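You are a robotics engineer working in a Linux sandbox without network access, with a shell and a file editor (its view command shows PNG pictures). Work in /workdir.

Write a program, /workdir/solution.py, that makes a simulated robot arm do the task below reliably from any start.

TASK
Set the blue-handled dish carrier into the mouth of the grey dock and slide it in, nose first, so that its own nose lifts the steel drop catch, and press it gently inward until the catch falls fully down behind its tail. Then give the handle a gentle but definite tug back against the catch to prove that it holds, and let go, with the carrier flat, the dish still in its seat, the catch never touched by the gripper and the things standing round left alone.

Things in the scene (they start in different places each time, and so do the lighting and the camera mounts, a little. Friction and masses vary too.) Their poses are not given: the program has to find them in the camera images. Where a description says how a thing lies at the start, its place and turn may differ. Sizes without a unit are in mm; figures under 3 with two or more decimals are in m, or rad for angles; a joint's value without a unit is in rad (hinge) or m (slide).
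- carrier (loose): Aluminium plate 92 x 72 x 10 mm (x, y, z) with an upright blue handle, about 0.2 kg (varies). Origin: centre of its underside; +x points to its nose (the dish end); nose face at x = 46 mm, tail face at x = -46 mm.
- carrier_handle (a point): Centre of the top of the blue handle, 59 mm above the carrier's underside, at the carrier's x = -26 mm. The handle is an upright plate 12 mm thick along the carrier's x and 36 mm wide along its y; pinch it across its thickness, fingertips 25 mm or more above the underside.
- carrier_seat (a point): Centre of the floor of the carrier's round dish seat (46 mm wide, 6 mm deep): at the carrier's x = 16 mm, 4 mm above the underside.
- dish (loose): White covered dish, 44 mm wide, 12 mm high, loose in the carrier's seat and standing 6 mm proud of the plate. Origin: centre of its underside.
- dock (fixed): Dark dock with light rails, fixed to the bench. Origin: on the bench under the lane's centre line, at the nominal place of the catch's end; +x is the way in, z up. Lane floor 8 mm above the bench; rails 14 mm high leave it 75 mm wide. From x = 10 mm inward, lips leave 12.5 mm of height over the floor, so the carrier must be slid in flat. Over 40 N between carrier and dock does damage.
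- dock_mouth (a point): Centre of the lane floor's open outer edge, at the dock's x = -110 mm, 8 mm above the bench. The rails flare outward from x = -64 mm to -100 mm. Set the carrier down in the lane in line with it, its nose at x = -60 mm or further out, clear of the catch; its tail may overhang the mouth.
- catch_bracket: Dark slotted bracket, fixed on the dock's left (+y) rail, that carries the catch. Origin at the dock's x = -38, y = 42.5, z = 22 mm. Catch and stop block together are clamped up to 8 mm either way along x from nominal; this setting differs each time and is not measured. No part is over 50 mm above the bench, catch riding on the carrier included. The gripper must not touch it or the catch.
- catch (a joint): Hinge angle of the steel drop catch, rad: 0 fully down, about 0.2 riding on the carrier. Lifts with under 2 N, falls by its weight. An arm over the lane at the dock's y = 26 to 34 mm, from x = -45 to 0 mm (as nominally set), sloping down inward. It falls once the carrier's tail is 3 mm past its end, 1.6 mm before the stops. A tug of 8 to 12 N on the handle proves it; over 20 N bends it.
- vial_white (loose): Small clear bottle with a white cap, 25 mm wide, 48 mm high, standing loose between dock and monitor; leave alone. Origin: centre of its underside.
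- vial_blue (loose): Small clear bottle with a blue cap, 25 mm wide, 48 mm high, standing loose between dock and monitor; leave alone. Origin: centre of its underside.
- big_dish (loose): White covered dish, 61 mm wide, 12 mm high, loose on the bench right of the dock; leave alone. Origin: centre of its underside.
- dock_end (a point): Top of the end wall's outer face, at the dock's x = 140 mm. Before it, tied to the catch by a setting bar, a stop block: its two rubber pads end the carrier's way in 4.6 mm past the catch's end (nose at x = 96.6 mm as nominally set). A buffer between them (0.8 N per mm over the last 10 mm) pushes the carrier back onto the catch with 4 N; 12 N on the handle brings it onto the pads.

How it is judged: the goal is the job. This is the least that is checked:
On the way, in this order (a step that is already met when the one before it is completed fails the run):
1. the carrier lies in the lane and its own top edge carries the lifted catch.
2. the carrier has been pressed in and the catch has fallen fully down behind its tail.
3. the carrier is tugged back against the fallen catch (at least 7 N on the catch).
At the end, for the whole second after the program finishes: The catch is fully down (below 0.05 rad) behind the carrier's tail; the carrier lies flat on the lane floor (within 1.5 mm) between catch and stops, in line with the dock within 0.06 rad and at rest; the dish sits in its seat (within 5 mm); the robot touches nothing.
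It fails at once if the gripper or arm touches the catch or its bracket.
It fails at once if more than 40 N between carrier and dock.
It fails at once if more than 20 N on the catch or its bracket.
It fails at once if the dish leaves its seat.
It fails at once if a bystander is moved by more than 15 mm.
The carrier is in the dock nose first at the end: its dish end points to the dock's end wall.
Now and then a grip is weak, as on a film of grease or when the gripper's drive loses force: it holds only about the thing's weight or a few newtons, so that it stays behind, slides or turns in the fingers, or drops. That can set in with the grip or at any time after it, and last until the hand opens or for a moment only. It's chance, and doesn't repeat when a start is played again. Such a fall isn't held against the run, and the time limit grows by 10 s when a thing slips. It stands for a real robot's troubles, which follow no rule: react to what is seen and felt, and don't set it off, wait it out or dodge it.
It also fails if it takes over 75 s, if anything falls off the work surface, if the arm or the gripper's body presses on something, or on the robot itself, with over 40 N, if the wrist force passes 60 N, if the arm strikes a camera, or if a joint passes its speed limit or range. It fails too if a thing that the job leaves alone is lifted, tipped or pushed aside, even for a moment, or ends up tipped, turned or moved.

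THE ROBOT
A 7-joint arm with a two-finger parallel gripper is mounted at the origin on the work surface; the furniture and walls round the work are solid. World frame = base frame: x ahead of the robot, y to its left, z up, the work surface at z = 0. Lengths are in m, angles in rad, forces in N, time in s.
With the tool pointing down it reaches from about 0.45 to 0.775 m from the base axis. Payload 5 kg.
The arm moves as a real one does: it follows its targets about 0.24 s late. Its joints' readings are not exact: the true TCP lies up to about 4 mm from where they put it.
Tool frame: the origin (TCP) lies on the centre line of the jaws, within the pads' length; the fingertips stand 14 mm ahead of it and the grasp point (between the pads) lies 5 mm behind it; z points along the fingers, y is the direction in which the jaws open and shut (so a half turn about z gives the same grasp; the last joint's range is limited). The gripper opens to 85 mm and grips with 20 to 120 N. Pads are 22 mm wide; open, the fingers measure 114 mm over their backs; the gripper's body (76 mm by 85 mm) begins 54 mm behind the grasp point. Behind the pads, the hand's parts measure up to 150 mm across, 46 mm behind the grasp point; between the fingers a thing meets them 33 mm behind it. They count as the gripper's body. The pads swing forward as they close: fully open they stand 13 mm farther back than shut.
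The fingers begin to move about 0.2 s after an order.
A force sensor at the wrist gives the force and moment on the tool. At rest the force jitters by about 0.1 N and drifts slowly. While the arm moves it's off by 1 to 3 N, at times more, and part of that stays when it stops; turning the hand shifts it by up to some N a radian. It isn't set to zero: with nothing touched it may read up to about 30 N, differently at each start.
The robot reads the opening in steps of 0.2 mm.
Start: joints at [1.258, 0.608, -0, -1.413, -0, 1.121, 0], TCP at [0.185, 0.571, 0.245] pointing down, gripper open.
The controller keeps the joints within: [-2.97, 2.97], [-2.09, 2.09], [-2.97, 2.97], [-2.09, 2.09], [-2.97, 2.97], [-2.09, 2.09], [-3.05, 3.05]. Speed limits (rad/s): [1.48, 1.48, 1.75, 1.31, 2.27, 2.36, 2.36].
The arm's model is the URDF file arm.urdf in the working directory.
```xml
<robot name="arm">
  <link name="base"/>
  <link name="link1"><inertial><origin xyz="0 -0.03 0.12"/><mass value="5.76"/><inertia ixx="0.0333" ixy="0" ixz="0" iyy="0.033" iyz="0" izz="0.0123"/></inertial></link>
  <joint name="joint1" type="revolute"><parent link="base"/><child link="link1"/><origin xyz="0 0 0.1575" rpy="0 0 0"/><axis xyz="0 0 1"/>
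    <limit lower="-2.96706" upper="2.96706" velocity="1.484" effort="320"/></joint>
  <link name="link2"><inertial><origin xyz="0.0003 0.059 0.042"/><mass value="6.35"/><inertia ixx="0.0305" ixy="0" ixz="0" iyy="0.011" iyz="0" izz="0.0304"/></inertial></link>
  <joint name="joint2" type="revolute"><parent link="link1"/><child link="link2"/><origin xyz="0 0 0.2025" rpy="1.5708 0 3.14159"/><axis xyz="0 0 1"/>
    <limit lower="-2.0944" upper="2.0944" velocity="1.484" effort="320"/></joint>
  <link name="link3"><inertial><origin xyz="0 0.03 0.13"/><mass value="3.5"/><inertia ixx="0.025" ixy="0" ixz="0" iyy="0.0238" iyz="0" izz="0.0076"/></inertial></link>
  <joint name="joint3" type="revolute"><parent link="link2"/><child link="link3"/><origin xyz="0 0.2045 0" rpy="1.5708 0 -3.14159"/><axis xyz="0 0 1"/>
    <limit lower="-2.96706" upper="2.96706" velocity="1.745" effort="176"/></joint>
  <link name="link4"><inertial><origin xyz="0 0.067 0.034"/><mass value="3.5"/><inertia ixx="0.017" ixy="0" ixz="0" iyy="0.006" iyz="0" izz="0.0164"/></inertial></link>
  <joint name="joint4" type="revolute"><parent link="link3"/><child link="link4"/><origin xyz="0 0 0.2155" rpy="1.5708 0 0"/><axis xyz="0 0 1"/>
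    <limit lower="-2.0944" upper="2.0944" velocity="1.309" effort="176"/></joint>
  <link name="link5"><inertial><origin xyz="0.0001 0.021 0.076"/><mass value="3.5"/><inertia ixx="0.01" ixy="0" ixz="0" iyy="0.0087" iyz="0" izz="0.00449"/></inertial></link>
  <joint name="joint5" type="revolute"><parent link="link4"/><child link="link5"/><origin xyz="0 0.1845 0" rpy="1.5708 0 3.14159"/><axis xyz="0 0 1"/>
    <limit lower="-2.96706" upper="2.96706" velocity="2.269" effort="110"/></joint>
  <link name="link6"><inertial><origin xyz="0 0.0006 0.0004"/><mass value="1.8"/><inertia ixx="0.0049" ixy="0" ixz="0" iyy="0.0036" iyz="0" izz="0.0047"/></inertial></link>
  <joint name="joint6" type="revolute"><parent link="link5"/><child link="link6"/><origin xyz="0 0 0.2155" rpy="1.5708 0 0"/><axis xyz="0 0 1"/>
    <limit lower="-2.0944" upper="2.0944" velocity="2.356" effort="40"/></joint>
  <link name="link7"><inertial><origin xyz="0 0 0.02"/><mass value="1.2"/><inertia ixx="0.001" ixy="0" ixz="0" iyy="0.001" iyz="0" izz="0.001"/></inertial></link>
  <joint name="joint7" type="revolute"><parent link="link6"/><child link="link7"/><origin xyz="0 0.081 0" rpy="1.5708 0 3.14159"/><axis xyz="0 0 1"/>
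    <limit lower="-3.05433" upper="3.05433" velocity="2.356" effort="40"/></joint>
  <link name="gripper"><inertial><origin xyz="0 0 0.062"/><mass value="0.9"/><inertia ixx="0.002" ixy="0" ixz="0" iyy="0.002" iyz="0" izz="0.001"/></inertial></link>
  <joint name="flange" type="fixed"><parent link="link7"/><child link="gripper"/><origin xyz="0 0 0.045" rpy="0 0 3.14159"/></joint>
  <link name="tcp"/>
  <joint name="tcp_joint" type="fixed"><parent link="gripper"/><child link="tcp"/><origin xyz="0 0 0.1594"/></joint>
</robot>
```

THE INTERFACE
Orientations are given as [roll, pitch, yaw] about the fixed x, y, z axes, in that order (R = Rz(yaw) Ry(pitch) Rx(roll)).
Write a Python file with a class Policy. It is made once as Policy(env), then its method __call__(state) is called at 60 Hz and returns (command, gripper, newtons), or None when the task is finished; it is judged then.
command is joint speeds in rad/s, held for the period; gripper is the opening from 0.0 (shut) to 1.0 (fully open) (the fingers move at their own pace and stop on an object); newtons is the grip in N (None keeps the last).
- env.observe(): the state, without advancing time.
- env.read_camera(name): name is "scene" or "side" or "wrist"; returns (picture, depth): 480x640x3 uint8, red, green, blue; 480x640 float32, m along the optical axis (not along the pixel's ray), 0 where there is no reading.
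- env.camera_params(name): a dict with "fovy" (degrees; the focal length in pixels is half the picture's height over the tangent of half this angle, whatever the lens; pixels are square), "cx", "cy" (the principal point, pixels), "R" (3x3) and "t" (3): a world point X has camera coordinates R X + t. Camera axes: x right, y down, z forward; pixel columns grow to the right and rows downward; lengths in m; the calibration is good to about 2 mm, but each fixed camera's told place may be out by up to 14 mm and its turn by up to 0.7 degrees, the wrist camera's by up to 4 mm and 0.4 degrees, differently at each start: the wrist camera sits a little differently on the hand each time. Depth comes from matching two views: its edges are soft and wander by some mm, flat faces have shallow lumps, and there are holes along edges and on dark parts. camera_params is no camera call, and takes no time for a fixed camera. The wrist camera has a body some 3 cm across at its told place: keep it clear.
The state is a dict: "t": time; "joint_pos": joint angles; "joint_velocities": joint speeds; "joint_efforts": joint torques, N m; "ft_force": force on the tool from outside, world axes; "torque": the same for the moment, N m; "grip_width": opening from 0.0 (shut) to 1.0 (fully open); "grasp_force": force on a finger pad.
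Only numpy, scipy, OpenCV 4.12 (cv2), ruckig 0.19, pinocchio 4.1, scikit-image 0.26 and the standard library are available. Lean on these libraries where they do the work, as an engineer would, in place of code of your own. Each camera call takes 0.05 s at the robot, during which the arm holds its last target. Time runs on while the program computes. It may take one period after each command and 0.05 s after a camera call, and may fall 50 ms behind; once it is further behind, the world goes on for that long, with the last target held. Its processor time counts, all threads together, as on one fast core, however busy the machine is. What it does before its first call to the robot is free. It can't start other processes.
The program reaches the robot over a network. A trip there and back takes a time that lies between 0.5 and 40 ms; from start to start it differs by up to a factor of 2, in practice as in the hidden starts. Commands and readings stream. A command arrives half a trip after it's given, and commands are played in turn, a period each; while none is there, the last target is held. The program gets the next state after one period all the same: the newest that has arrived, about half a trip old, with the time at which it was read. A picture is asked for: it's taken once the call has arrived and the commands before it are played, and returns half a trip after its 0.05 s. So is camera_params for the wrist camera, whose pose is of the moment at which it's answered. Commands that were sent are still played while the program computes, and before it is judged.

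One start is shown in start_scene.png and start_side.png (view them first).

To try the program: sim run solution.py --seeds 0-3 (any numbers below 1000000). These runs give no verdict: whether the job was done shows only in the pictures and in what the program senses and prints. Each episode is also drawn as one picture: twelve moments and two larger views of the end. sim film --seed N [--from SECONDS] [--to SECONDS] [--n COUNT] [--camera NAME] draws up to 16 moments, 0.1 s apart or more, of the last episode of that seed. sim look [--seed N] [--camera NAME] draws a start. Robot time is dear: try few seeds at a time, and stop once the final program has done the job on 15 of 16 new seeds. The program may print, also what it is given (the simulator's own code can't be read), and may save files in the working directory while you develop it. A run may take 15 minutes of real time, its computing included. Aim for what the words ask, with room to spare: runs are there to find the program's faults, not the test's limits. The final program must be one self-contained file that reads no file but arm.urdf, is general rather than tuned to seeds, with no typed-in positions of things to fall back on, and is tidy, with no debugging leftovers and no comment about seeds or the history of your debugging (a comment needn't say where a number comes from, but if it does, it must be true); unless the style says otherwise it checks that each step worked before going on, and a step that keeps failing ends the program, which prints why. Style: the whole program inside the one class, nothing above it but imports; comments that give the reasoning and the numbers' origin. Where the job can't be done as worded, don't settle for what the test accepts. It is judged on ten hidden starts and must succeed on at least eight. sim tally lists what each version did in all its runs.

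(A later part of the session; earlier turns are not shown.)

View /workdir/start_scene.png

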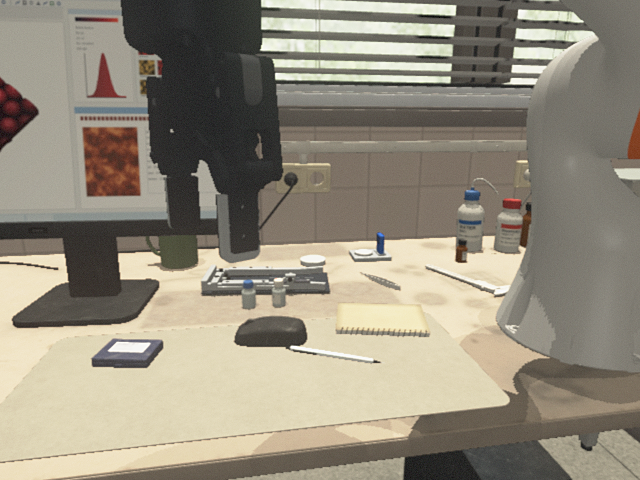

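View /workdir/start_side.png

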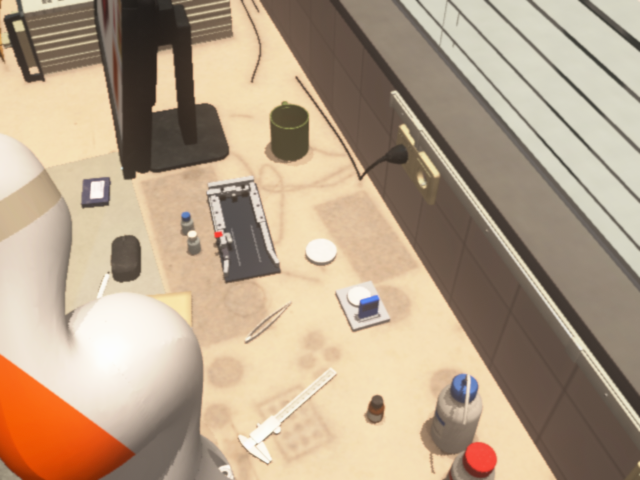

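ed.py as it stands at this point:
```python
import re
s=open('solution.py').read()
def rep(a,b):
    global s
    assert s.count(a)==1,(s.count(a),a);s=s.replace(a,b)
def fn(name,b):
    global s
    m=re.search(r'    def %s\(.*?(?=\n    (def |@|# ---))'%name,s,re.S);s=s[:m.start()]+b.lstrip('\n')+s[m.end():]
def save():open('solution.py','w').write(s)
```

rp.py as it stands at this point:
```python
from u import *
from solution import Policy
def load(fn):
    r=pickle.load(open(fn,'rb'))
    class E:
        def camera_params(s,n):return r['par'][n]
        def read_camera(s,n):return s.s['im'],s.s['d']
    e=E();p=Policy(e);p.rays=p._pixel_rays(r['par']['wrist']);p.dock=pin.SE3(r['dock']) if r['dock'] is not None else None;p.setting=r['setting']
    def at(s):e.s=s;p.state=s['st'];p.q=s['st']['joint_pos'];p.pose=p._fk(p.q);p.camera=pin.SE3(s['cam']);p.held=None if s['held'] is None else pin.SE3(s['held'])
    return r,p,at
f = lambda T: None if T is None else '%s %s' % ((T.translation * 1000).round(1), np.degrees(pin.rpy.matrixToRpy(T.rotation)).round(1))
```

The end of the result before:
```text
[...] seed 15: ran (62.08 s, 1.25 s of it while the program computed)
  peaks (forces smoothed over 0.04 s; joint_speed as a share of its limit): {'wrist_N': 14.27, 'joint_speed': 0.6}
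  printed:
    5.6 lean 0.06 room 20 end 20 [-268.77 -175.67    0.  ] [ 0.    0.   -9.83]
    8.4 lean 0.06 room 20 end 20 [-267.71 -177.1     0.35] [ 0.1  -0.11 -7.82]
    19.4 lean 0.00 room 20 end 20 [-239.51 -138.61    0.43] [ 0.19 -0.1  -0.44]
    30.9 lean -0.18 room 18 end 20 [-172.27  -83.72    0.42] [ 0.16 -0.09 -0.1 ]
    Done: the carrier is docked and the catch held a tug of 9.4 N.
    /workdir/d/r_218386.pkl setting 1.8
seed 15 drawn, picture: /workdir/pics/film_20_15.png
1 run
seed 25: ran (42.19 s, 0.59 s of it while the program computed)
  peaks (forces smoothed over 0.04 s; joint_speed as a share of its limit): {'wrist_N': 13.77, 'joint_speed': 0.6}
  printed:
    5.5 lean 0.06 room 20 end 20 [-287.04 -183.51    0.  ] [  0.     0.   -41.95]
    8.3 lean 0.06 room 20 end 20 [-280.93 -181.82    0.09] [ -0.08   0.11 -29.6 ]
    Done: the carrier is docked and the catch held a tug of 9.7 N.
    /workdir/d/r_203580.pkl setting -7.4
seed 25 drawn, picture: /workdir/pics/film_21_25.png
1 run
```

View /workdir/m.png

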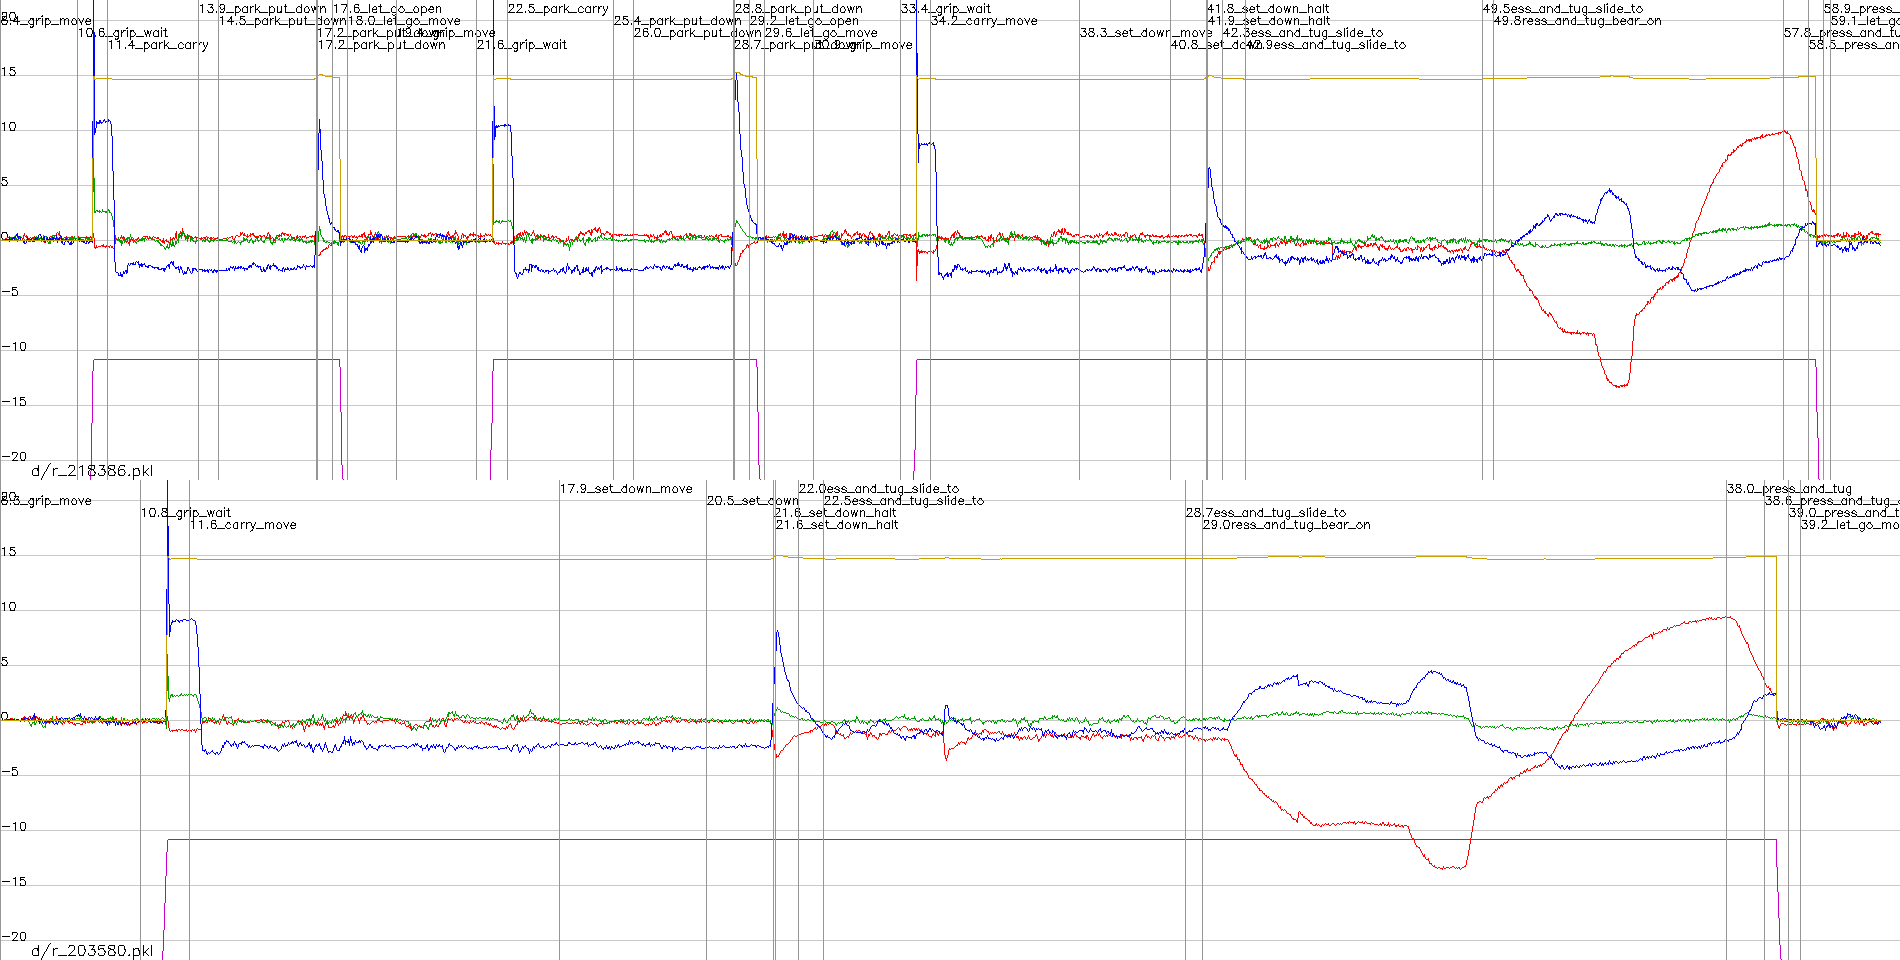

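```bash
cd /workdir; sed -n 1,325p solution.py; awk 'length>115' solution.py; for f in $(grep -o 'def _[a-z_]*' solution.py | cut -c5-) $(grep -oE '\b[A-Z_]{3,}\b' solution.py | sort -u); do [ $(grep -c "\b$f\b" solution.py) -lt 2 ] && echo once $f; done; wc -l solution.py
```

```text
from collections import deque

import cv2
import numpy as np
import pinocchio as pin
import ruckig
from scipy import ndimage, optimize, spatial, special, stats


class Policy:
    """Docks the dish carrier, presses it past the drop catch and proves the catch with a tug.

    The side camera only says roughly where to look. The wrist camera's depth then locates the dock
    and the carrier, also while it is held, so that this camera's mounting error drops out of their
    alignment. Setting down, pressing and tugging end on the wrist force.

    The job is a generator that yields one command per period. Units are m, rad, N and s. Sizes are
    from the task's description unless marked "measured" (read from wrist depth pictures).
    """

    class Failure(Exception):
        """The job cannot go on."""

    class Retry(Exception):
        """A step did not work; a fresh grip on the carrier may cure it."""

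    DT = 1 / 60
    UP = np.array([0.0, 0.0, 1.0])
    MAX_GRIPS = 6

    # Carrier, in its own frame.
    NOSE, HALF_WIDTH, PLATE_TOP = 0.046, 0.036, 0.010
    HANDLE_X, HANDLE_TOP, HANDLE_THICKNESS = -0.026, 0.059, 0.012
    SEAT_X, DISH_TOP = 0.016, 0.016
    WEIGHT = 2.0

    # Dock, in its own frame. CATCH_START, the catch's end (0) and PADS shift with the catch's setting.
    FLOOR, RAIL_TOP, MOUTH = 0.008, 0.022, -0.110
    CATCH_START, PADS, BUFFER_STROKE, PLAY = -0.045, 0.0966, 0.010, 0.0046

    # Places of the carrier's nose along the dock.
    NOSE_STAGED = -0.122    # lined up, just outside the mouth
    NOSE_SET_DOWN = -0.067  # outside -60 mm, where the flare leaves over 2 mm on each side
    NOSE_LODGED = -0.035    # stands on the floor unaided and has not met the catch yet

    # Hand.
    STROKE = 0.085
    APPROACH_GAP = 0.046    # 17 mm clear of each face of the handle
    GRIP_FORCE = 60.0       # pressing levers about 20 N onto the pads' edges
    GRIP_HEIGHT = 0.045     # TCP over the underside: fingertips at 31 mm, 25 mm being the least
    HOVER = 0.050           # back from the grip: fingertips 22 mm over the handle
    CARRY_HEIGHT = 0.030    # clears the rails (22 mm), yet a fall would be short
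    ROOM = 0.020            # wanted between the hand and wall, monitor or bottles

    # Arm, from its model: the shoulder's height, the wrist's distance behind the TCP, and the span
    # between shoulder and wrist with the elbow 0.03 rad inside its range.
    SHOULDER, WRIST, LEAST_SPAN = 0.36, 0.2854, 0.4225

    PRESS_FORCE = 14.0      # 12 N brings the carrier onto the pads; 2 N more for sensor error
    TUG_FORCE = 10.0        # the middle of 8 to 12 N

    def __init__(self, env):
        self.env = env
        self.model = pin.buildModelFromUrdf("arm.urdf")
        self.data = self.model.createData()
        self.tcp = self.model.getFrameId("tcp")
        self.carrier_outline = self._outline([[(-46, -36), (46, -36), (46, 36), (-46, 36)]])
        # Top faces of a rail with its flare, its lip and half the end wall (mm, measured).
        rail = np.array([(-100, 46), (-64, 37.5), (10, 37.5), (10, 33), (100, 33), (100, 37.5),
                         (128, 37.5), (128, 0), (140, 0), (140, 47.5), (-64, 47.5), (-100, 54.5)])
        self.dock_outline = self._outline([rail, rail * (1, -1)])

        self.state = None
        self.forces = deque(maxlen=12)
        self.q = None           # joint targets
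        self.pose = None        # TCP pose at those targets
        self.gap = self.STROKE  # ordered opening
        self.camera = None      # wrist camera's pose in the tool frame
        self.lens = None        # its told parameters
        self.rays = None        # its pixels' rays
        self.obstacles = None   # tall things, as a tree of points
        self.dock = None
        self.viewpoint = None   # TCP's place when the dock was located
        self.setting = None     # shift of catch and stop block along the dock
        self.held = None        # carrier's pose in the tool frame while it is gripped
        self.held_gap = None    # opening with the handle gripped
        self.airborne = False
        self.zero = None        # wrist force reading with nothing pushed against
        self.tug = None         # pull that the catch held
        self.job = self._run()

    def __call__(self, state):
        self.state = state
        self.forces.append(np.array(state["ft_force"]))
        return next(self.job, None)

    # ------------------------------------------------------------------ the job

    def _run(self):
        self.q = np.array(self.state["joint_pos"])
        self.pose = self._fk(self.q)
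        try:
            carrier = yield from self._survey()
            for _ in range(self.MAX_GRIPS):
                try:
                    proved = yield from self._work_with_one_grip(carrier)
                except self.Retry as trouble:
                    proved = False
                    print(f"{self.state['t']:.1f} s: {trouble}")
                    if self.airborne:
                        yield from self._put_down()
                yield from self._let_go()
                carrier = yield from self._look_for_carrier()
                if proved:
                    break
            else:
                raise self.Failure(f"not done after {self.MAX_GRIPS} grips, for the reasons above")
            self._check_result(carrier)
            print(f"Done: the carrier is docked and the catch held a tug of {self.tug:.1f} N.")
        except (self.Failure, self.Retry) as reason:
            print(f"Stopped: {reason}")

    def _survey(self):
        """Locates the dock and the carrier; ends with the hand over the carrier."""
        self.lens = self.env.camera_params("wrist")
        self.camera = self.pose.actInv(self._camera_pose(self.lens))
        self.rays = self._pixel_rays(self.lens)
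        rough_dock, rough_carrier, tall = self._insist(self._read_side_view, "dock and carrier")
        self.obstacles = spatial.cKDTree(tall)

        # From 0.14 m up the whole dock is in the picture, anywhere in this sideways range.
        view = max((rough_dock * self._hand(-0.015, y, 0.14) for y in (0.0, -0.02, 0.02)), key=self._room)
        yield from self._swing_to(view)
        self._calibrate_wrist_camera()
        self.dock, self.setting = self._insist(lambda: self._find_dock(rough_dock), "dock")
        offset, slope = self._insist(lambda: self._find_lane_lines(-0.074, 0.014), "lane")
        self.dock = self.dock * self._planar(0.0, offset, 0.0, slope)
        self.viewpoint = self.pose.translation.copy()
        # The dock was seen by both cameras, which gives the side camera's sideways error.
        self.obstacles = spatial.cKDTree(tall + self.dock.translation - rough_dock.translation)

        yield from self._move(self._backed_off(self._plan_grip(rough_carrier), self.HOVER))
        return (yield from self._look_for_carrier())

    def _work_with_one_grip(self, carrier):
        """Takes the job on from wherever the carrier lies. True once the catch is proved, False if
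        the rest of the way needs the hand at another lean."""
        if self._lies_in_lane(carrier):
            # The rails hide the plate's sides, but they also fix its sideways place and turn.
            # Gripping 1 mm inward keeps the closing fingers from driving it against the catch.
            yield from self._grip(self._in_lane(self.dock.actInv(carrier).translation[0] + self.NOSE + 0.001))
        else:
            along, across, _ = self.dock.actInv(carrier).translation
            if abs(across) < 0.02 and along + self.NOSE > self.CATCH_START + self.setting - 0.003:
                raise self.Failure("the carrier lies askew under the catch, where it cannot be lifted")
            yield from self._grip(carrier)
            if not self._within_reach(self._holding(self._in_lane(self.NOSE_SET_DOWN))):
                yield from self._park(carrier)
                return False
            yield from self._carry(carrier, self._route(carrier))
            yield from self._set_down()
            end = self._holding(self._in_lane(self.PADS + self.setting))
            leans_left = self.dock.actInv(end).rotation[1, 2] < -0.04
            if leans_left and self._room(end) < self.ROOM:
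                yield from self._slide_to(self.NOSE_LODGED)
                return False
        yield from self._press_and_tug()
        return True

    def _grip(self, carrier):
        grip = self._plan_grip(carrier)
        self.gap = self.APPROACH_GAP
        yield from self._move(self._backed_off(grip, self.HOVER - 0.01), settle=0.1)
        yield from self._move(grip, speed=0.06, settle=0.35)
        self.zero, self.gap = self._force(12), 0.0
        deadline = self.state["t"] + 2.0
        while self._opening() > self.HANDLE_THICKNESS + 0.002 and self.state["t"] < deadline:
            yield from self._wait(self.DT)
        yield from self._wait(0.4)
        if abs(self._opening() - self.HANDLE_THICKNESS) > 0.003:
            raise self.Retry("the fingers did not close on the handle")
        self.held, self.held_gap = self.pose.actInv(carrier), self._opening()

    def _carry(self, carrier, legs):
        """Lifts the carrier and takes it through the poses, looking at it in the hand after every leg."""
        x, y, z = carrier.translation
        self.airborne = True
        for leg in [self._planar(x, y, max(self.CARRY_HEIGHT, z + 0.01), self._yaw(carrier))] + legs:
            yield from self._move(self._holding(leg), speed=0.10)
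            self._check_carrier_in_hand()

    def _park(self, carrier):
        """No one lean suits both the carrier's place and the mouth: sets it down on the way there,
        short of the dock's base, where the next grip has the most room."""
        start, stop = self.dock.actInv(carrier).translation, np.array([self.NOSE_STAGED - self.NOSE, 0.0, 0.0])
        places = [self._kept_out(self._holding(self.dock * self._planar(x, y, 0.0, 0.0))) * self.held
                  for x, y, _ in np.linspace(start, stop, 9)[2:]]
        places = [place for place in places
                  if self.dock.actInv(place).translation[0] + self.NOSE < self.MOUTH - 0.005]
        if not places:
            raise self.Failure("there is no place to change the grip")
        place = max(places, key=lambda place: self._best_grip(place)[0])
        yield from self._carry(carrier, [self._shifted(place, self.CARRY_HEIGHT * self.UP)])
        yield from self._put_down()

    def _set_down(self):
        """Lowers the carrier between the flares until the floor is felt."""
        self._correct_heading()
        for height, settle in ((self.RAIL_TOP + 0.002, 0.0), (self.FLOOR + 0.002, 0.55)):
            yield from self._move(self._holding(self._in_lane(self.NOSE_SET_DOWN, height)), 0.02, settle)
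        self._check_carrier_in_hand()
        # Count the load as for a free hand, so that zero means the floor carries the weight.
        self.zero = self._force(12) + self.WEIGHT * self.UP
        lowest = self.pose.translation[2] - 0.007
        while self._load()[2] < 1.0:
            if self.pose.translation[2] < lowest:
                raise self.Retry("the lane floor was not felt")
            yield self._nudge((0, 0, -0.002))
        yield from self._halt()
        self.airborne = False
        self._check_carrier_in_hand()
        if abs((self._measured_pose() * self.held).translation[2] - self.FLOOR) > 0.002:
            raise self.Retry("the carrier did not come down on the lane floor")

    def _slide_to(self, nose):
        """Slides along the free lane, where friction and the catch take only a few N."""
        left = nose - self._nose(self.pose)
        yield from self._unload_floor()
        for share in np.diff(self._profile(abs(left) / 0.025), prepend=0.0):
            if np.any(abs(self._load()) > (13.0, 13.0, 20.0)):
                yield from self._halt()
                raise self.Retry("the carrier jammed in the lane")
            yield self._nudge(self._give_way(left * share / self.DT))
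        yield from self._wait(0.3)

    def _unload_floor(self):
        """A carrier that is pressed down pitches and wedges when pushed off, so the hand first takes
        part of its weight, a matter of 0.1 mm or so. _give_way hands it back to the floor."""
        deadline = self.state["t"] + 2.0
        while self._load()[2] > -0.5 and self.state["t"] < deadline:
            yield self._nudge(self._give_way(0.0) + 0.0002 * self.UP)

    def _press_and_tug(self):
        pads = self.PADS + self.setting
        before_buffer = pads - self.BUFFER_STROKE - 0.001
        if self._nose(self.pose) < before_buffer:
            yield from self._slide_to(before_buffer)
        else:
            yield from self._unload_floor()

        if not (yield from self._bear_on(+1, self.PRESS_FORCE, pads)):
            raise self.Retry("the stops were not felt")
        pressed = self._nose(self._measured_pose())
        if pressed < pads - 0.003:
            raise self.Retry("the carrier stuck short of the stops")

        # Only a fallen catch can stop the carrier on its way back.
        if not (yield from self._bear_on(-1, self.TUG_FORCE, pressed - self.PLAY)):
            raise self.Retry("the catch did not hold the tug")
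        tugging = self._load(12)[0]

        # Take the pull off before letting go; the buffer then rests the carrier on the catch.
        deadline = self.state["t"] + 1.5
        while self._load()[0] > 4.0 and self.state["t"] < deadline:
            yield self._nudge(self._give_way(0.002))
        yield from self._open()
        # The free hand in the same place shows how far the sensor's zero had wandered.
        yield from self._wait(0.2)
        self.tug = tugging - self._load(12)[0]
        if self.tug < 8.0:
            raise self.Retry(f"the tug was only {self.tug:.1f} N")

    def _bear_on(self, sense, newtons, contact):
        """Pushes (sense +1) or pulls (-1) with the given force for 0.4 s against something that is
        expected with the nose at `contact`. False if it is not there within 6 mm, of which arm and
        fingers give about 3."""
        steady, deadline = 0.0, self.state["t"] + 10.0
        while steady < 0.4:
            left = sense * (contact - self._nose(self.pose))
            if left < -0.006 or self.state["t"] > deadline:
                return False
            missing = newtons + sense * self._load()[0]
            steady = steady + self.DT if abs(missing) < 0.8 else 0.0
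            # On 5 to 8 N/mm (measured) this gain settles in about a second despite the arm's lag.
            speed = 0.006 if left > 0.001 and missing > 3.0 else np.clip(0.00022 * missing, -0.002, 0.002)
            yield self._nudge(self._give_way(sense * speed))
        return True

    def _open(self):
        self.held, self.gap = None, self.APPROACH_GAP
        deadline = self.state["t"] + 2.0
        while self._opening() < self.APPROACH_GAP - 0.005:
            if self.state["t"] > deadline:
                raise self.Failure("the hand does not open")
            yield from self._wait(self.DT)

    def _put_down(self):
        """Lowers the carrier, if it is still in the hand, onto whatever is under it."""
        last_seen = self.pose * self.held
        self.held, self.airborne = None, False
        yield from self._wait(0.5)
        if self._opening() < self.HANDLE_THICKNESS / 2:
            return
        carrier = self._find_carrier(self._wrist_view())
        underside = self._grid((0.0, 0.0, 0.0), 1.0, 19, 0.0, 1) * (self.NOSE, self.HALF_WIDTH, 0.0)
        x, y, z = self._out_of(self.dock.actInv(last_seen if carrier is None else carrier), underside).T
        # The dock's base is 108 mm wide (measured).
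        ground = np.select([self._inside(self.dock_outline, x, y) > 0, (x > self.MOUTH) & (abs(y) < 0.054)],
                           [self.RAIL_TOP, self.FLOOR])
        touch = self.pose.translation[2] - np.min(z - ground)
        # A weak grip may never pass on the touch, so the way down is limited too.
        self.zero = self._force(12)
        while self._load()[2] < 3.0 and self.pose.translation[2] > touch - 0.001:
            yield self._nudge((0, 0, -0.02 if self.pose.translation[2] > touch + 0.003 else -0.0025))
        yield from self._halt()

    def _let_go(self):
        yield from self._open()
        # A hand that was stopped on its way down is above the handle already.
        back = np.clip(0.125 - self.pose.translation[2], 0.0, self.HOVER)
        yield from self._move(self._backed_off(self.pose, back), speed=0.10)

    def _look_for_carrier(self):
        """Locates the free carrier from where the hand is, or failing that from higher up."""
        carrier = self._find_carrier(self._wrist_view())
once __init__
once __call__
once CC_STAT_AREA
once DIST_MASK_PRECISE
once HSV
900 solution.py
```

```bash
cd /workdir; cat > a.py <<'E'
from ed import *
rep('(read from wrist depth pictures)',"(read from the wrist camera's pictures)")
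rep("# On 5 to 8 N/mm (measured) this gain settles in about a second despite the arm's lag.","# The force rises by 5 to 8 N/mm on pads and catch; this gain does not overshoot despite the lag.")
rep("the whole dock is in the picture, anywhere in this sideways range.","the dock's length fills the picture; sideways, take a place with room.")
rep("0.045     # TCP over the underside: fingertips at 31 mm","0.046     # TCP over the underside: fingertips at 32 mm");rep("fingertips 22 mm over","fingertips 23 mm over")
save()
E
python3 a.py; sim run solution.py --seeds 1000-1003; sim run solution.py --seeds 1004-1007
```

```text
seed 1000: ran (43.13 s, 0.55 s of it while the program computed)
  peaks (forces smoothed over 0.04 s; joint_speed as a share of its limit): {'wrist_N': 14.05, 'joint_speed': 0.6}
  printed:
    Done: the carrier is docked and the catch held a tug of 9.2 N.
seed 1001: ran (41.44 s, 0.56 s of it while the program computed)
  peaks (forces smoothed over 0.04 s; joint_speed as a share of its limit): {'wrist_N': 14.09, 'joint_speed': 0.6}
  printed:
    Done: the carrier is docked and the catch held a tug of 9.5 N.
seed 1002: ran (54.13 s, 1.14 s of it while the program computed)
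  peaks (forces smoothed over 0.04 s; joint_speed as a share of its limit): {'wrist_N': 13.43, 'joint_speed': 0.6}
  printed:
    11.0 s: the grip gave way
    17.3 s: the grip gave way
    Done: the carrier is docked and the catch held a tug of 9.8 N.
seed 1003: ran (39.91 s, 0.62 s of it while the program computed)
  peaks (forces smoothed over 0.04 s; joint_speed as a share of its limit): {'wrist_N': 13.86, 'joint_speed': 0.6}
  printed:
    Done: the carrier is docked and the catch held a tug of 9.7 N.
seed 1000 drawn, picture: /workdir/pics/film_25_1000.png
seed 1001 drawn, picture: /workdir/pics/film_25_1001.png
seed 1002 drawn, picture: /workdir/pics/film_25_1002.png
seed 1003 drawn, picture: /workdir/pics/film_25_1003.png
4 run
seed 1004: ran (50.11 s, 0.85 s of it while the program computed)
  peaks (forces smoothed over 0.04 s; joint_speed as a share of its limit): {'wrist_N': 14.82, 'joint_speed': 0.6}
  printed:
    Done: the carrier is docked and the catch held a tug of 9.3 N.
seed 1005: ran (40.24 s, 0.56 s of it while the program computed)
  peaks (forces smoothed over 0.04 s; joint_speed as a share of its limit): {'wrist_N': 13.7, 'joint_speed': 0.6}
  printed:
    Done: the carrier is docked and the catch held a tug of 9.6 N.
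seed 1006: ran (40.43 s, 0.54 s of it while the program computed)
  peaks (forces smoothed over 0.04 s; joint_speed as a share of its limit): {'wrist_N': 14.19, 'joint_speed': 0.6}
  printed:
    Done: the carrier is docked and the catch held a tug of 9.4 N.
seed 1007: ran (41.12 s, 0.44 s of it while the program computed)
  peaks (forces smoothed over 0.04 s; joint_speed as a share of its limit): {'wrist_N': 13.97, 'joint_speed': 0.6}
  printed:
    Done: the carrier is docked and the catch held a tug of 9.3 N.
seed 1004 drawn, picture: /workdir/pics/film_29_1004.png
seed 1005 drawn, picture: /workdir/pics/film_29_1005.png
seed 1006 drawn, picture: /workdir/pics/film_29_1006.png
seed 1007 drawn, picture: /workdir/pics/film_29_1007.png
4 run
```

```bash
cd /workdir; cat > e.py <<'E'
import cv2,glob,sys,numpy as np
a=int(sys.argv[1]);I=[cv2.resize(cv2.imread(glob.glob(f'pics/film_*_{s}.png')[0])[675:],None,fx=.82,fy=.82,interpolation=cv2.INTER_AREA) for s in range(a,a+8)]
cv2.imwrite('m.png',np.vstack([np.hstack(I[i:i+2]) for i in range(0,8,2)]))
E
python3 e.py 1000; sim film --seed 1004 --camera side --n 16
```

View /workdir/m.png

```text
picture: /workdir/pics/part_0_1004.png
```

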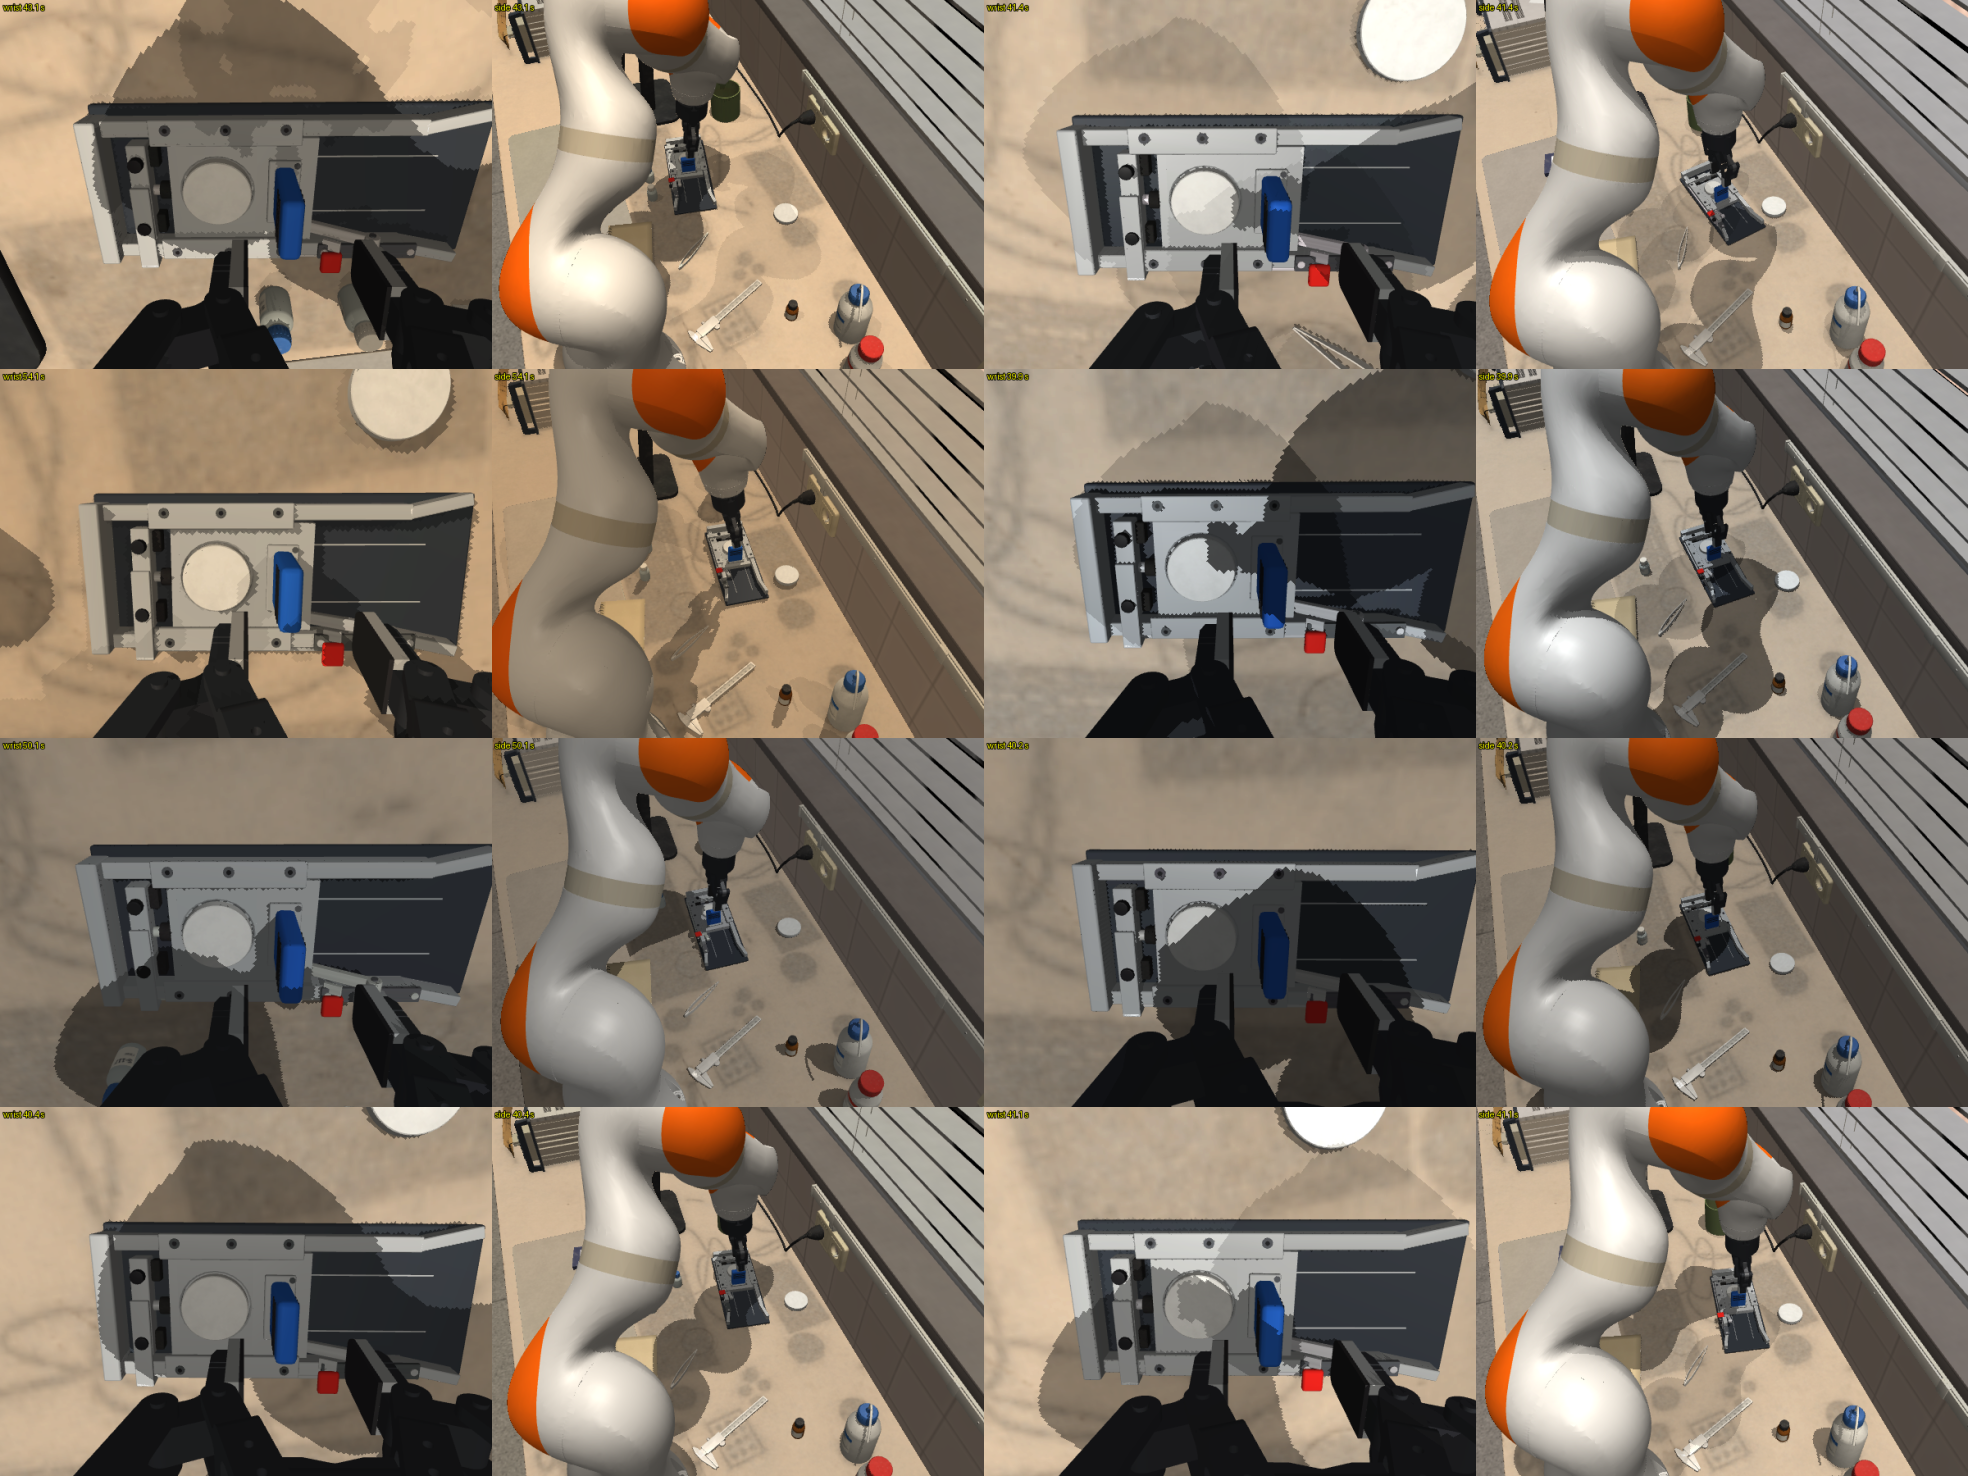

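```bash
cd /workdir; cat > a.py <<'E'
from rp import *
for x in glob.glob('d/r_*'):
    r,p,at=load(x);o=[]
    for s in (r['shots'][2],r['shots'][-1]):
        at(s);_,P,h=p._wrist_view();L=p._into(p.dock,P);L[:,0]-=r['setting']
        fl=np.median(L[(abs(L[:,0]+.02)<.015)&(abs(L[:,1]-.01)<.008),2])
        k=(abs(L[:,0]+.010)<.005)&(abs(L[:,1]-.0305)<.002)&(L[:,2]>.013)&(L[:,2]<.03)
        o.append(np.median(L[k,2]+.48*(L[k,0]+.01))-fl)
    print(x,np.round(np.array(o)*1000,2),'rad %.3f'%((o[1]-o[0])/.033))
E
python3 a.py; sim run solution.py --seeds 1008-1011; sim run solution.py --seeds 1012-1015; python3 e.py 1008; sim tally
```

View /workdir/m.png

View /workdir/pics/part_0_1004.png

```text
d/r_227837.pkl [10.44 10.4 ] rad -0.001
d/r_203580.pkl [ 10.83 -85.77] rad -2.927
d/r_201834.pkl [10.92 10.69] rad -0.007
d/r_218386.pkl [10.19 11.19] rad 0.030
d/r_198917.pkl [10.78 11.37] rad 0.018
d/r_220519.pkl [  10.81 -111.3 ] rad -3.700
d/r_229072.pkl [10.72 10.72] rad 0.000
d/r_310826.pkl [11.16 10.76] rad -0.012
seed 1008: ran (73.19 s, 2.33 s of it while the program computed)
  peaks (forces smoothed over 0.04 s; joint_speed as a share of its limit): {'wrist_N': 35.71, 'joint_speed': 0.6}
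  printed:
    20.9 s: the hand met something on its way
    31.4 s: the hand met something on its way
    41.7 s: the hand met something on its way
    51.9 s: the hand met something on its way
    58.0 s: the grip gave way
    68.7 s: the hand met something on its way
    Stopped: not done after 6 grips, for the reasons above
seed 1009: ran (43.31 s, 0.39 s of it while the program computed)
  peaks (forces smoothed over 0.04 s; joint_speed as a share of its limit): {'wrist_N': 14.34, 'joint_speed': 0.6}
  printed:
    Done: the carrier is docked and the catch held a tug of 9.3 N.
seed 1010: ran (40.99 s, 0.53 s of it while the program computed)
  peaks (forces smoothed over 0.04 s; joint_speed as a share of its limit): {'wrist_N': 13.97, 'joint_speed': 0.6}
  printed:
    Done: the carrier is docked and the catch held a tug of 9.6 N.
seed 1011: ran (49.69 s, 0.89 s of it while the program computed)
  peaks (forces smoothed over 0.04 s; joint_speed as a share of its limit): {'wrist_N': 14.32, 'joint_speed': 0.6}
  printed:
    12.0 s: the grip gave way
    Done: the carrier is docked and the catch held a tug of 9.4 N.
seed 1008 drawn, picture: /workdir/pics/film_33_1008.png
seed 1009 drawn, picture: /workdir/pics/film_33_1009.png
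seed 1010 drawn, picture: /workdir/pics/film_33_1010.png
seed 1011 drawn, picture: /workdir/pics/film_33_1011.png
4 run
seed 1012: ran (49.19 s, 0.97 s of it while the program computed)
  peaks (forces smoothed over 0.04 s; joint_speed as a share of its limit): {'wrist_N': 14.27, 'joint_speed': 0.6}
  printed:
    12.1 s: the carrier slipped in the fingers
    Done: the carrier is docked and the catch held a tug of 9.4 N.
seed 1013: ran (58.66 s, 0.95 s of it while the program computed)
  peaks (forces smoothed over 0.04 s; joint_speed as a share of its limit): {'wrist_N': 14.58, 'joint_speed': 0.6}
  printed:
    12.0 s: the grip gave way
    20.6 s: the carrier slipped in the fingers
    Done: the carrier is docked and the catch held a tug of 9.3 N.
seed 1014: ran (43.18 s, 0.42 s of it while the program computed)
  peaks (forces smoothed over 0.04 s; joint_speed as a share of its limit): {'wrist_N': 13.81, 'joint_speed': 0.6}
  printed:
    Done: the carrier is docked and the catch held a tug of 9.4 N.
seed 1015: ran (39.33 s, 0.57 s of it while the program computed)
  peaks (forces smoothed over 0.04 s; joint_speed as a share of its limit): {'wrist_N': 13.58, 'joint_speed': 0.6}
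  printed:
    Done: the carrier is docked and the catch held a tug of 9.6 N.
seed 1012 drawn, picture: /workdir/pics/film_37_1012.png
seed 1013 drawn, picture: /workdir/pics/film_37_1013.png
seed 1014 drawn, picture: /workdir/pics/film_37_1014.png
seed 1015 drawn, picture: /workdir/pics/film_37_1015.png
4 run
version 1, p0.py: 4 runs, on seeds 0-1,8,22; peak wrist force 0 N, highest fall 0 mm, largest shift of a thing to be left alone 0 mm
version 2, p1.py: 1 runs, on seeds 1; peak wrist force 1 N, highest fall 0 mm, largest shift of a thing to be left alone 0 mm
version 3, dev.py: 1 runs, on seeds 1; peak wrist force 28 N, highest fall 0 mm, largest shift of a thing to be left alone 0 mm
version 4, dev.py: 2 runs, on seeds 1-2; peak wrist force 15 N, highest fall 0 mm, largest shift of a thing to be left alone 0 mm
version 5, dev.py: 4 runs, on seeds 2-4,15; peak wrist force 2 N, highest fall 0 mm, largest shift of a thing to be left alone 0 mm
version 6, dev.py: 4 runs, on seeds 2-4,13; peak wrist force 14 N, highest fall 0 mm, largest shift of a thing to be left alone 0 mm
version 7, dev10.py: 1 runs, on seeds 10; peak wrist force 14 N, highest fall 5 mm, largest shift of a thing to be left alone 0 mm
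version 8, dev25.py: 1 runs, on seeds 25; peak wrist force 14 N, highest fall 0 mm, largest shift of a thing to be left alone 0 mm
version 9, dev15.py: 1 runs, on seeds 15; peak wrist force 24 N, highest fall 0 mm, largest shift of a thing to be left alone 0 mm
version 10, dev.py: 2 runs, on seeds 15,25; peak wrist force 14 N, highest fall 0 mm, largest shift of a thing to be left alone 0 mm
version 11, solution.py as it stands: 16 runs, on seeds 1000-1015; peak wrist force 36 N, highest fall 1 mm, largest shift of a thing to be left alone 0 mm
```

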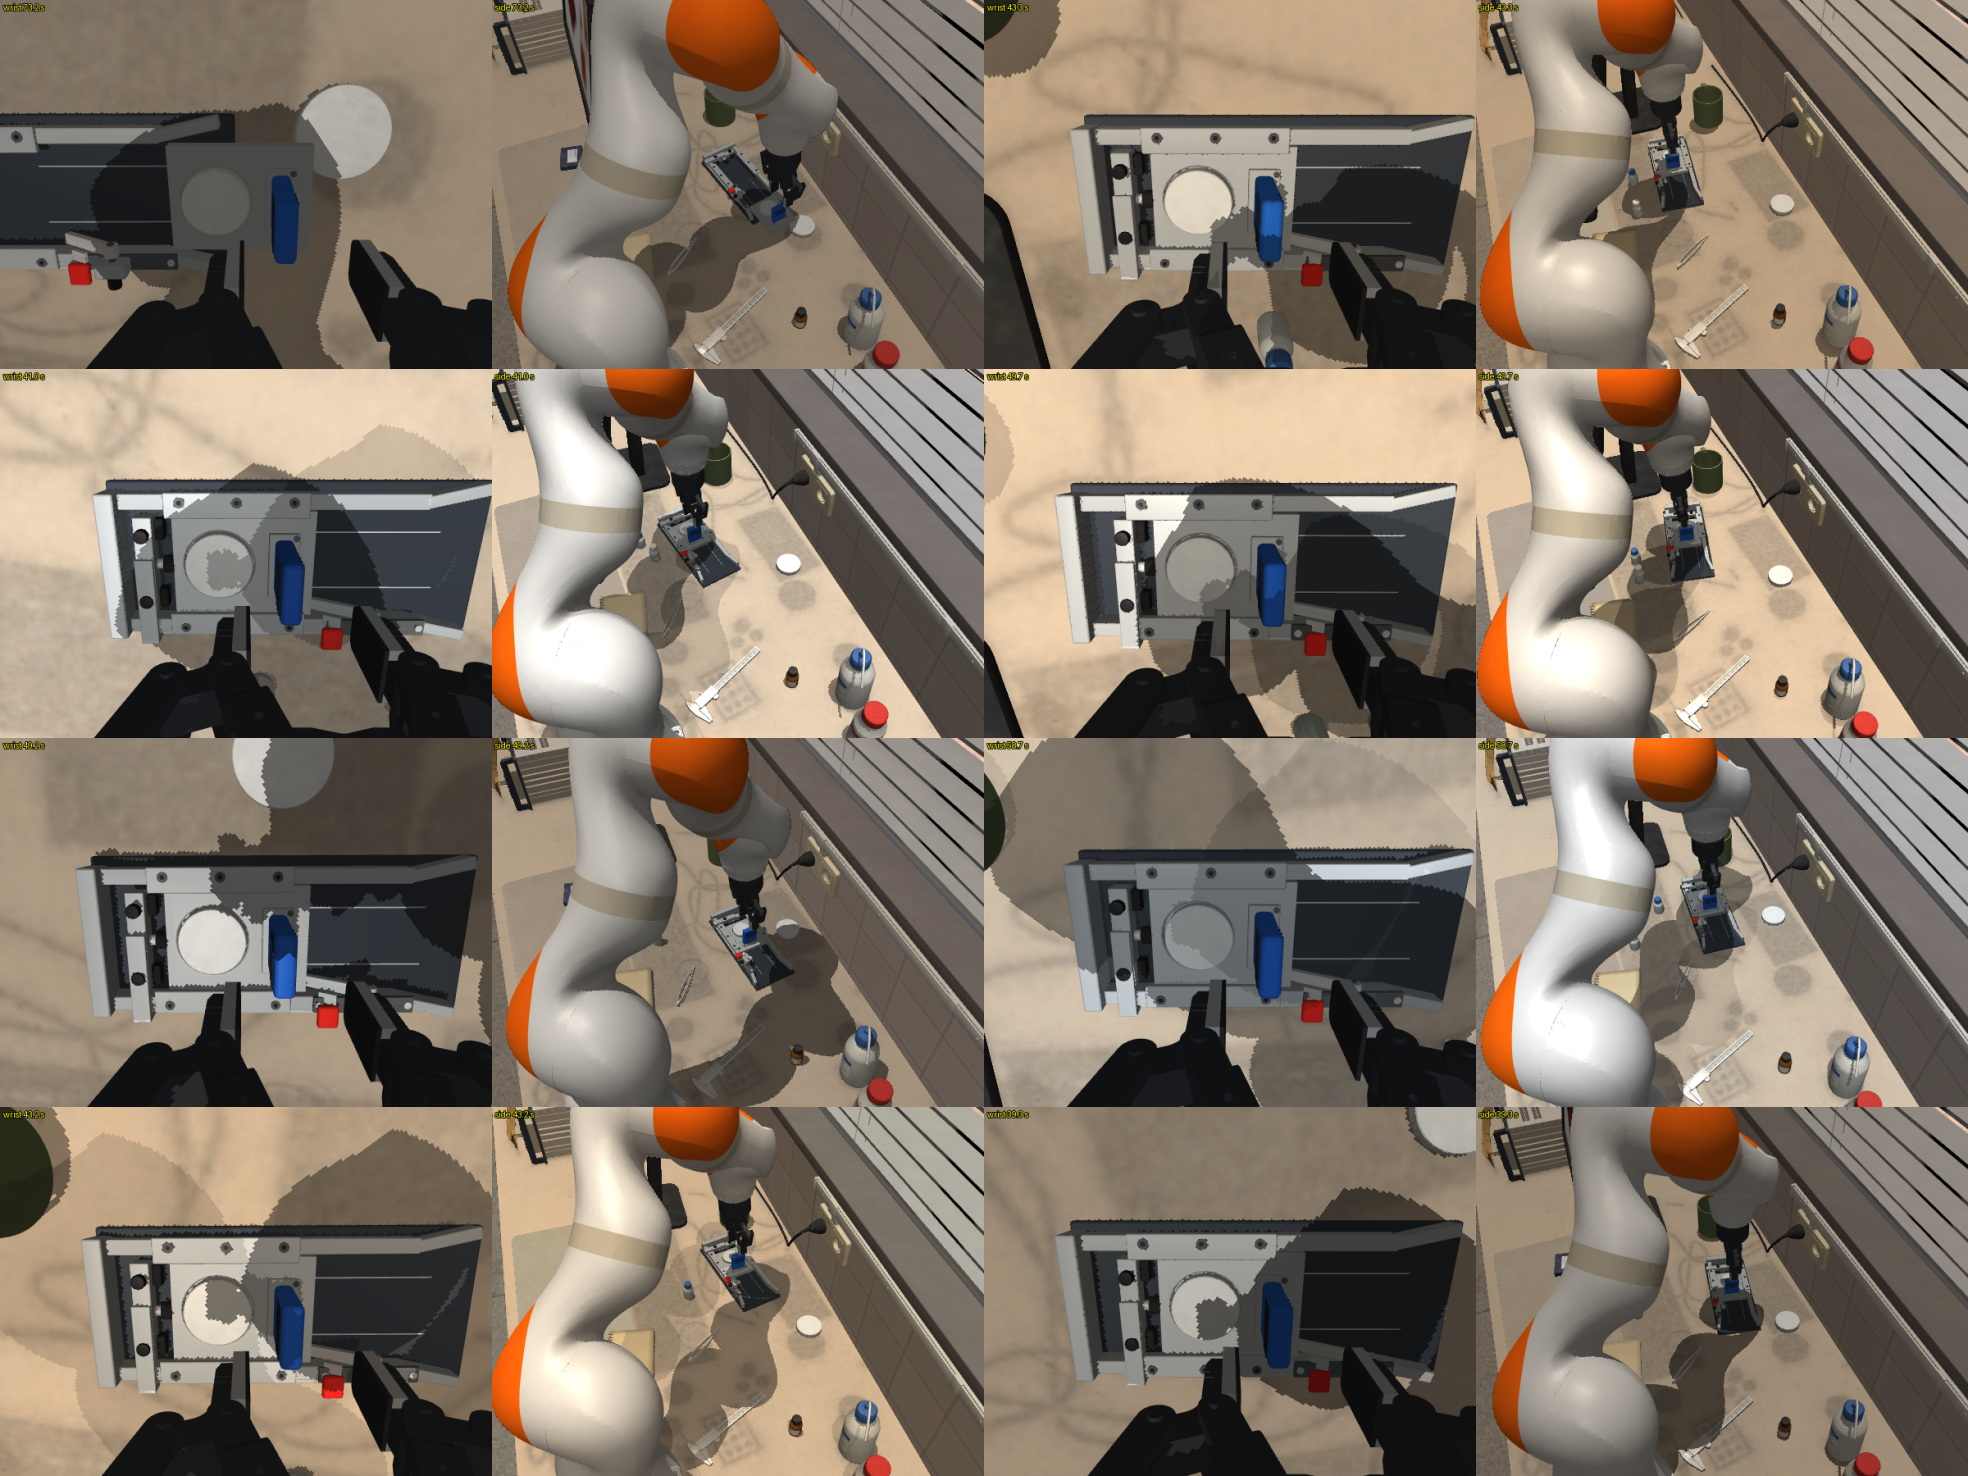

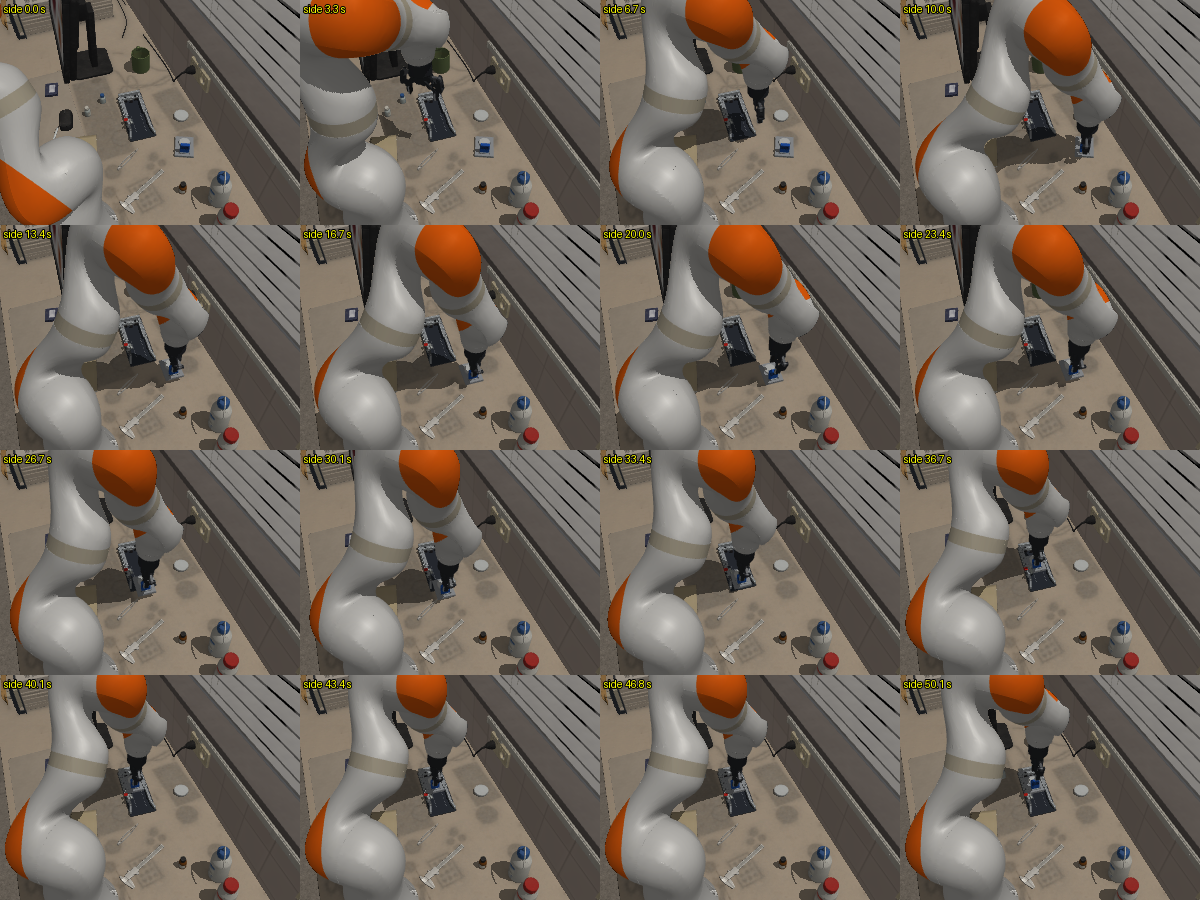

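```bash
cd /workdir; rm -rf d __pycache__ a.py e.py ed.py u.py rp.py tr.py off.py kin.py inj.py tail.py p0.py p1.py dev.py dev10.py dev15.py dev25.py m.png h.png o.txt; ls; sim tally | tail -1; grep -niE 'seed|debug|pickle' solution.py
```

```text
arm.urdf
pics
solution.py
start_scene.png
start_side.png
version 11, solution.py as it stands: 16 runs, on seeds 1000-1015; peak wrist force 36 N, highest fall 1 mm, largest shift of a thing to be left alone 0 mm
```

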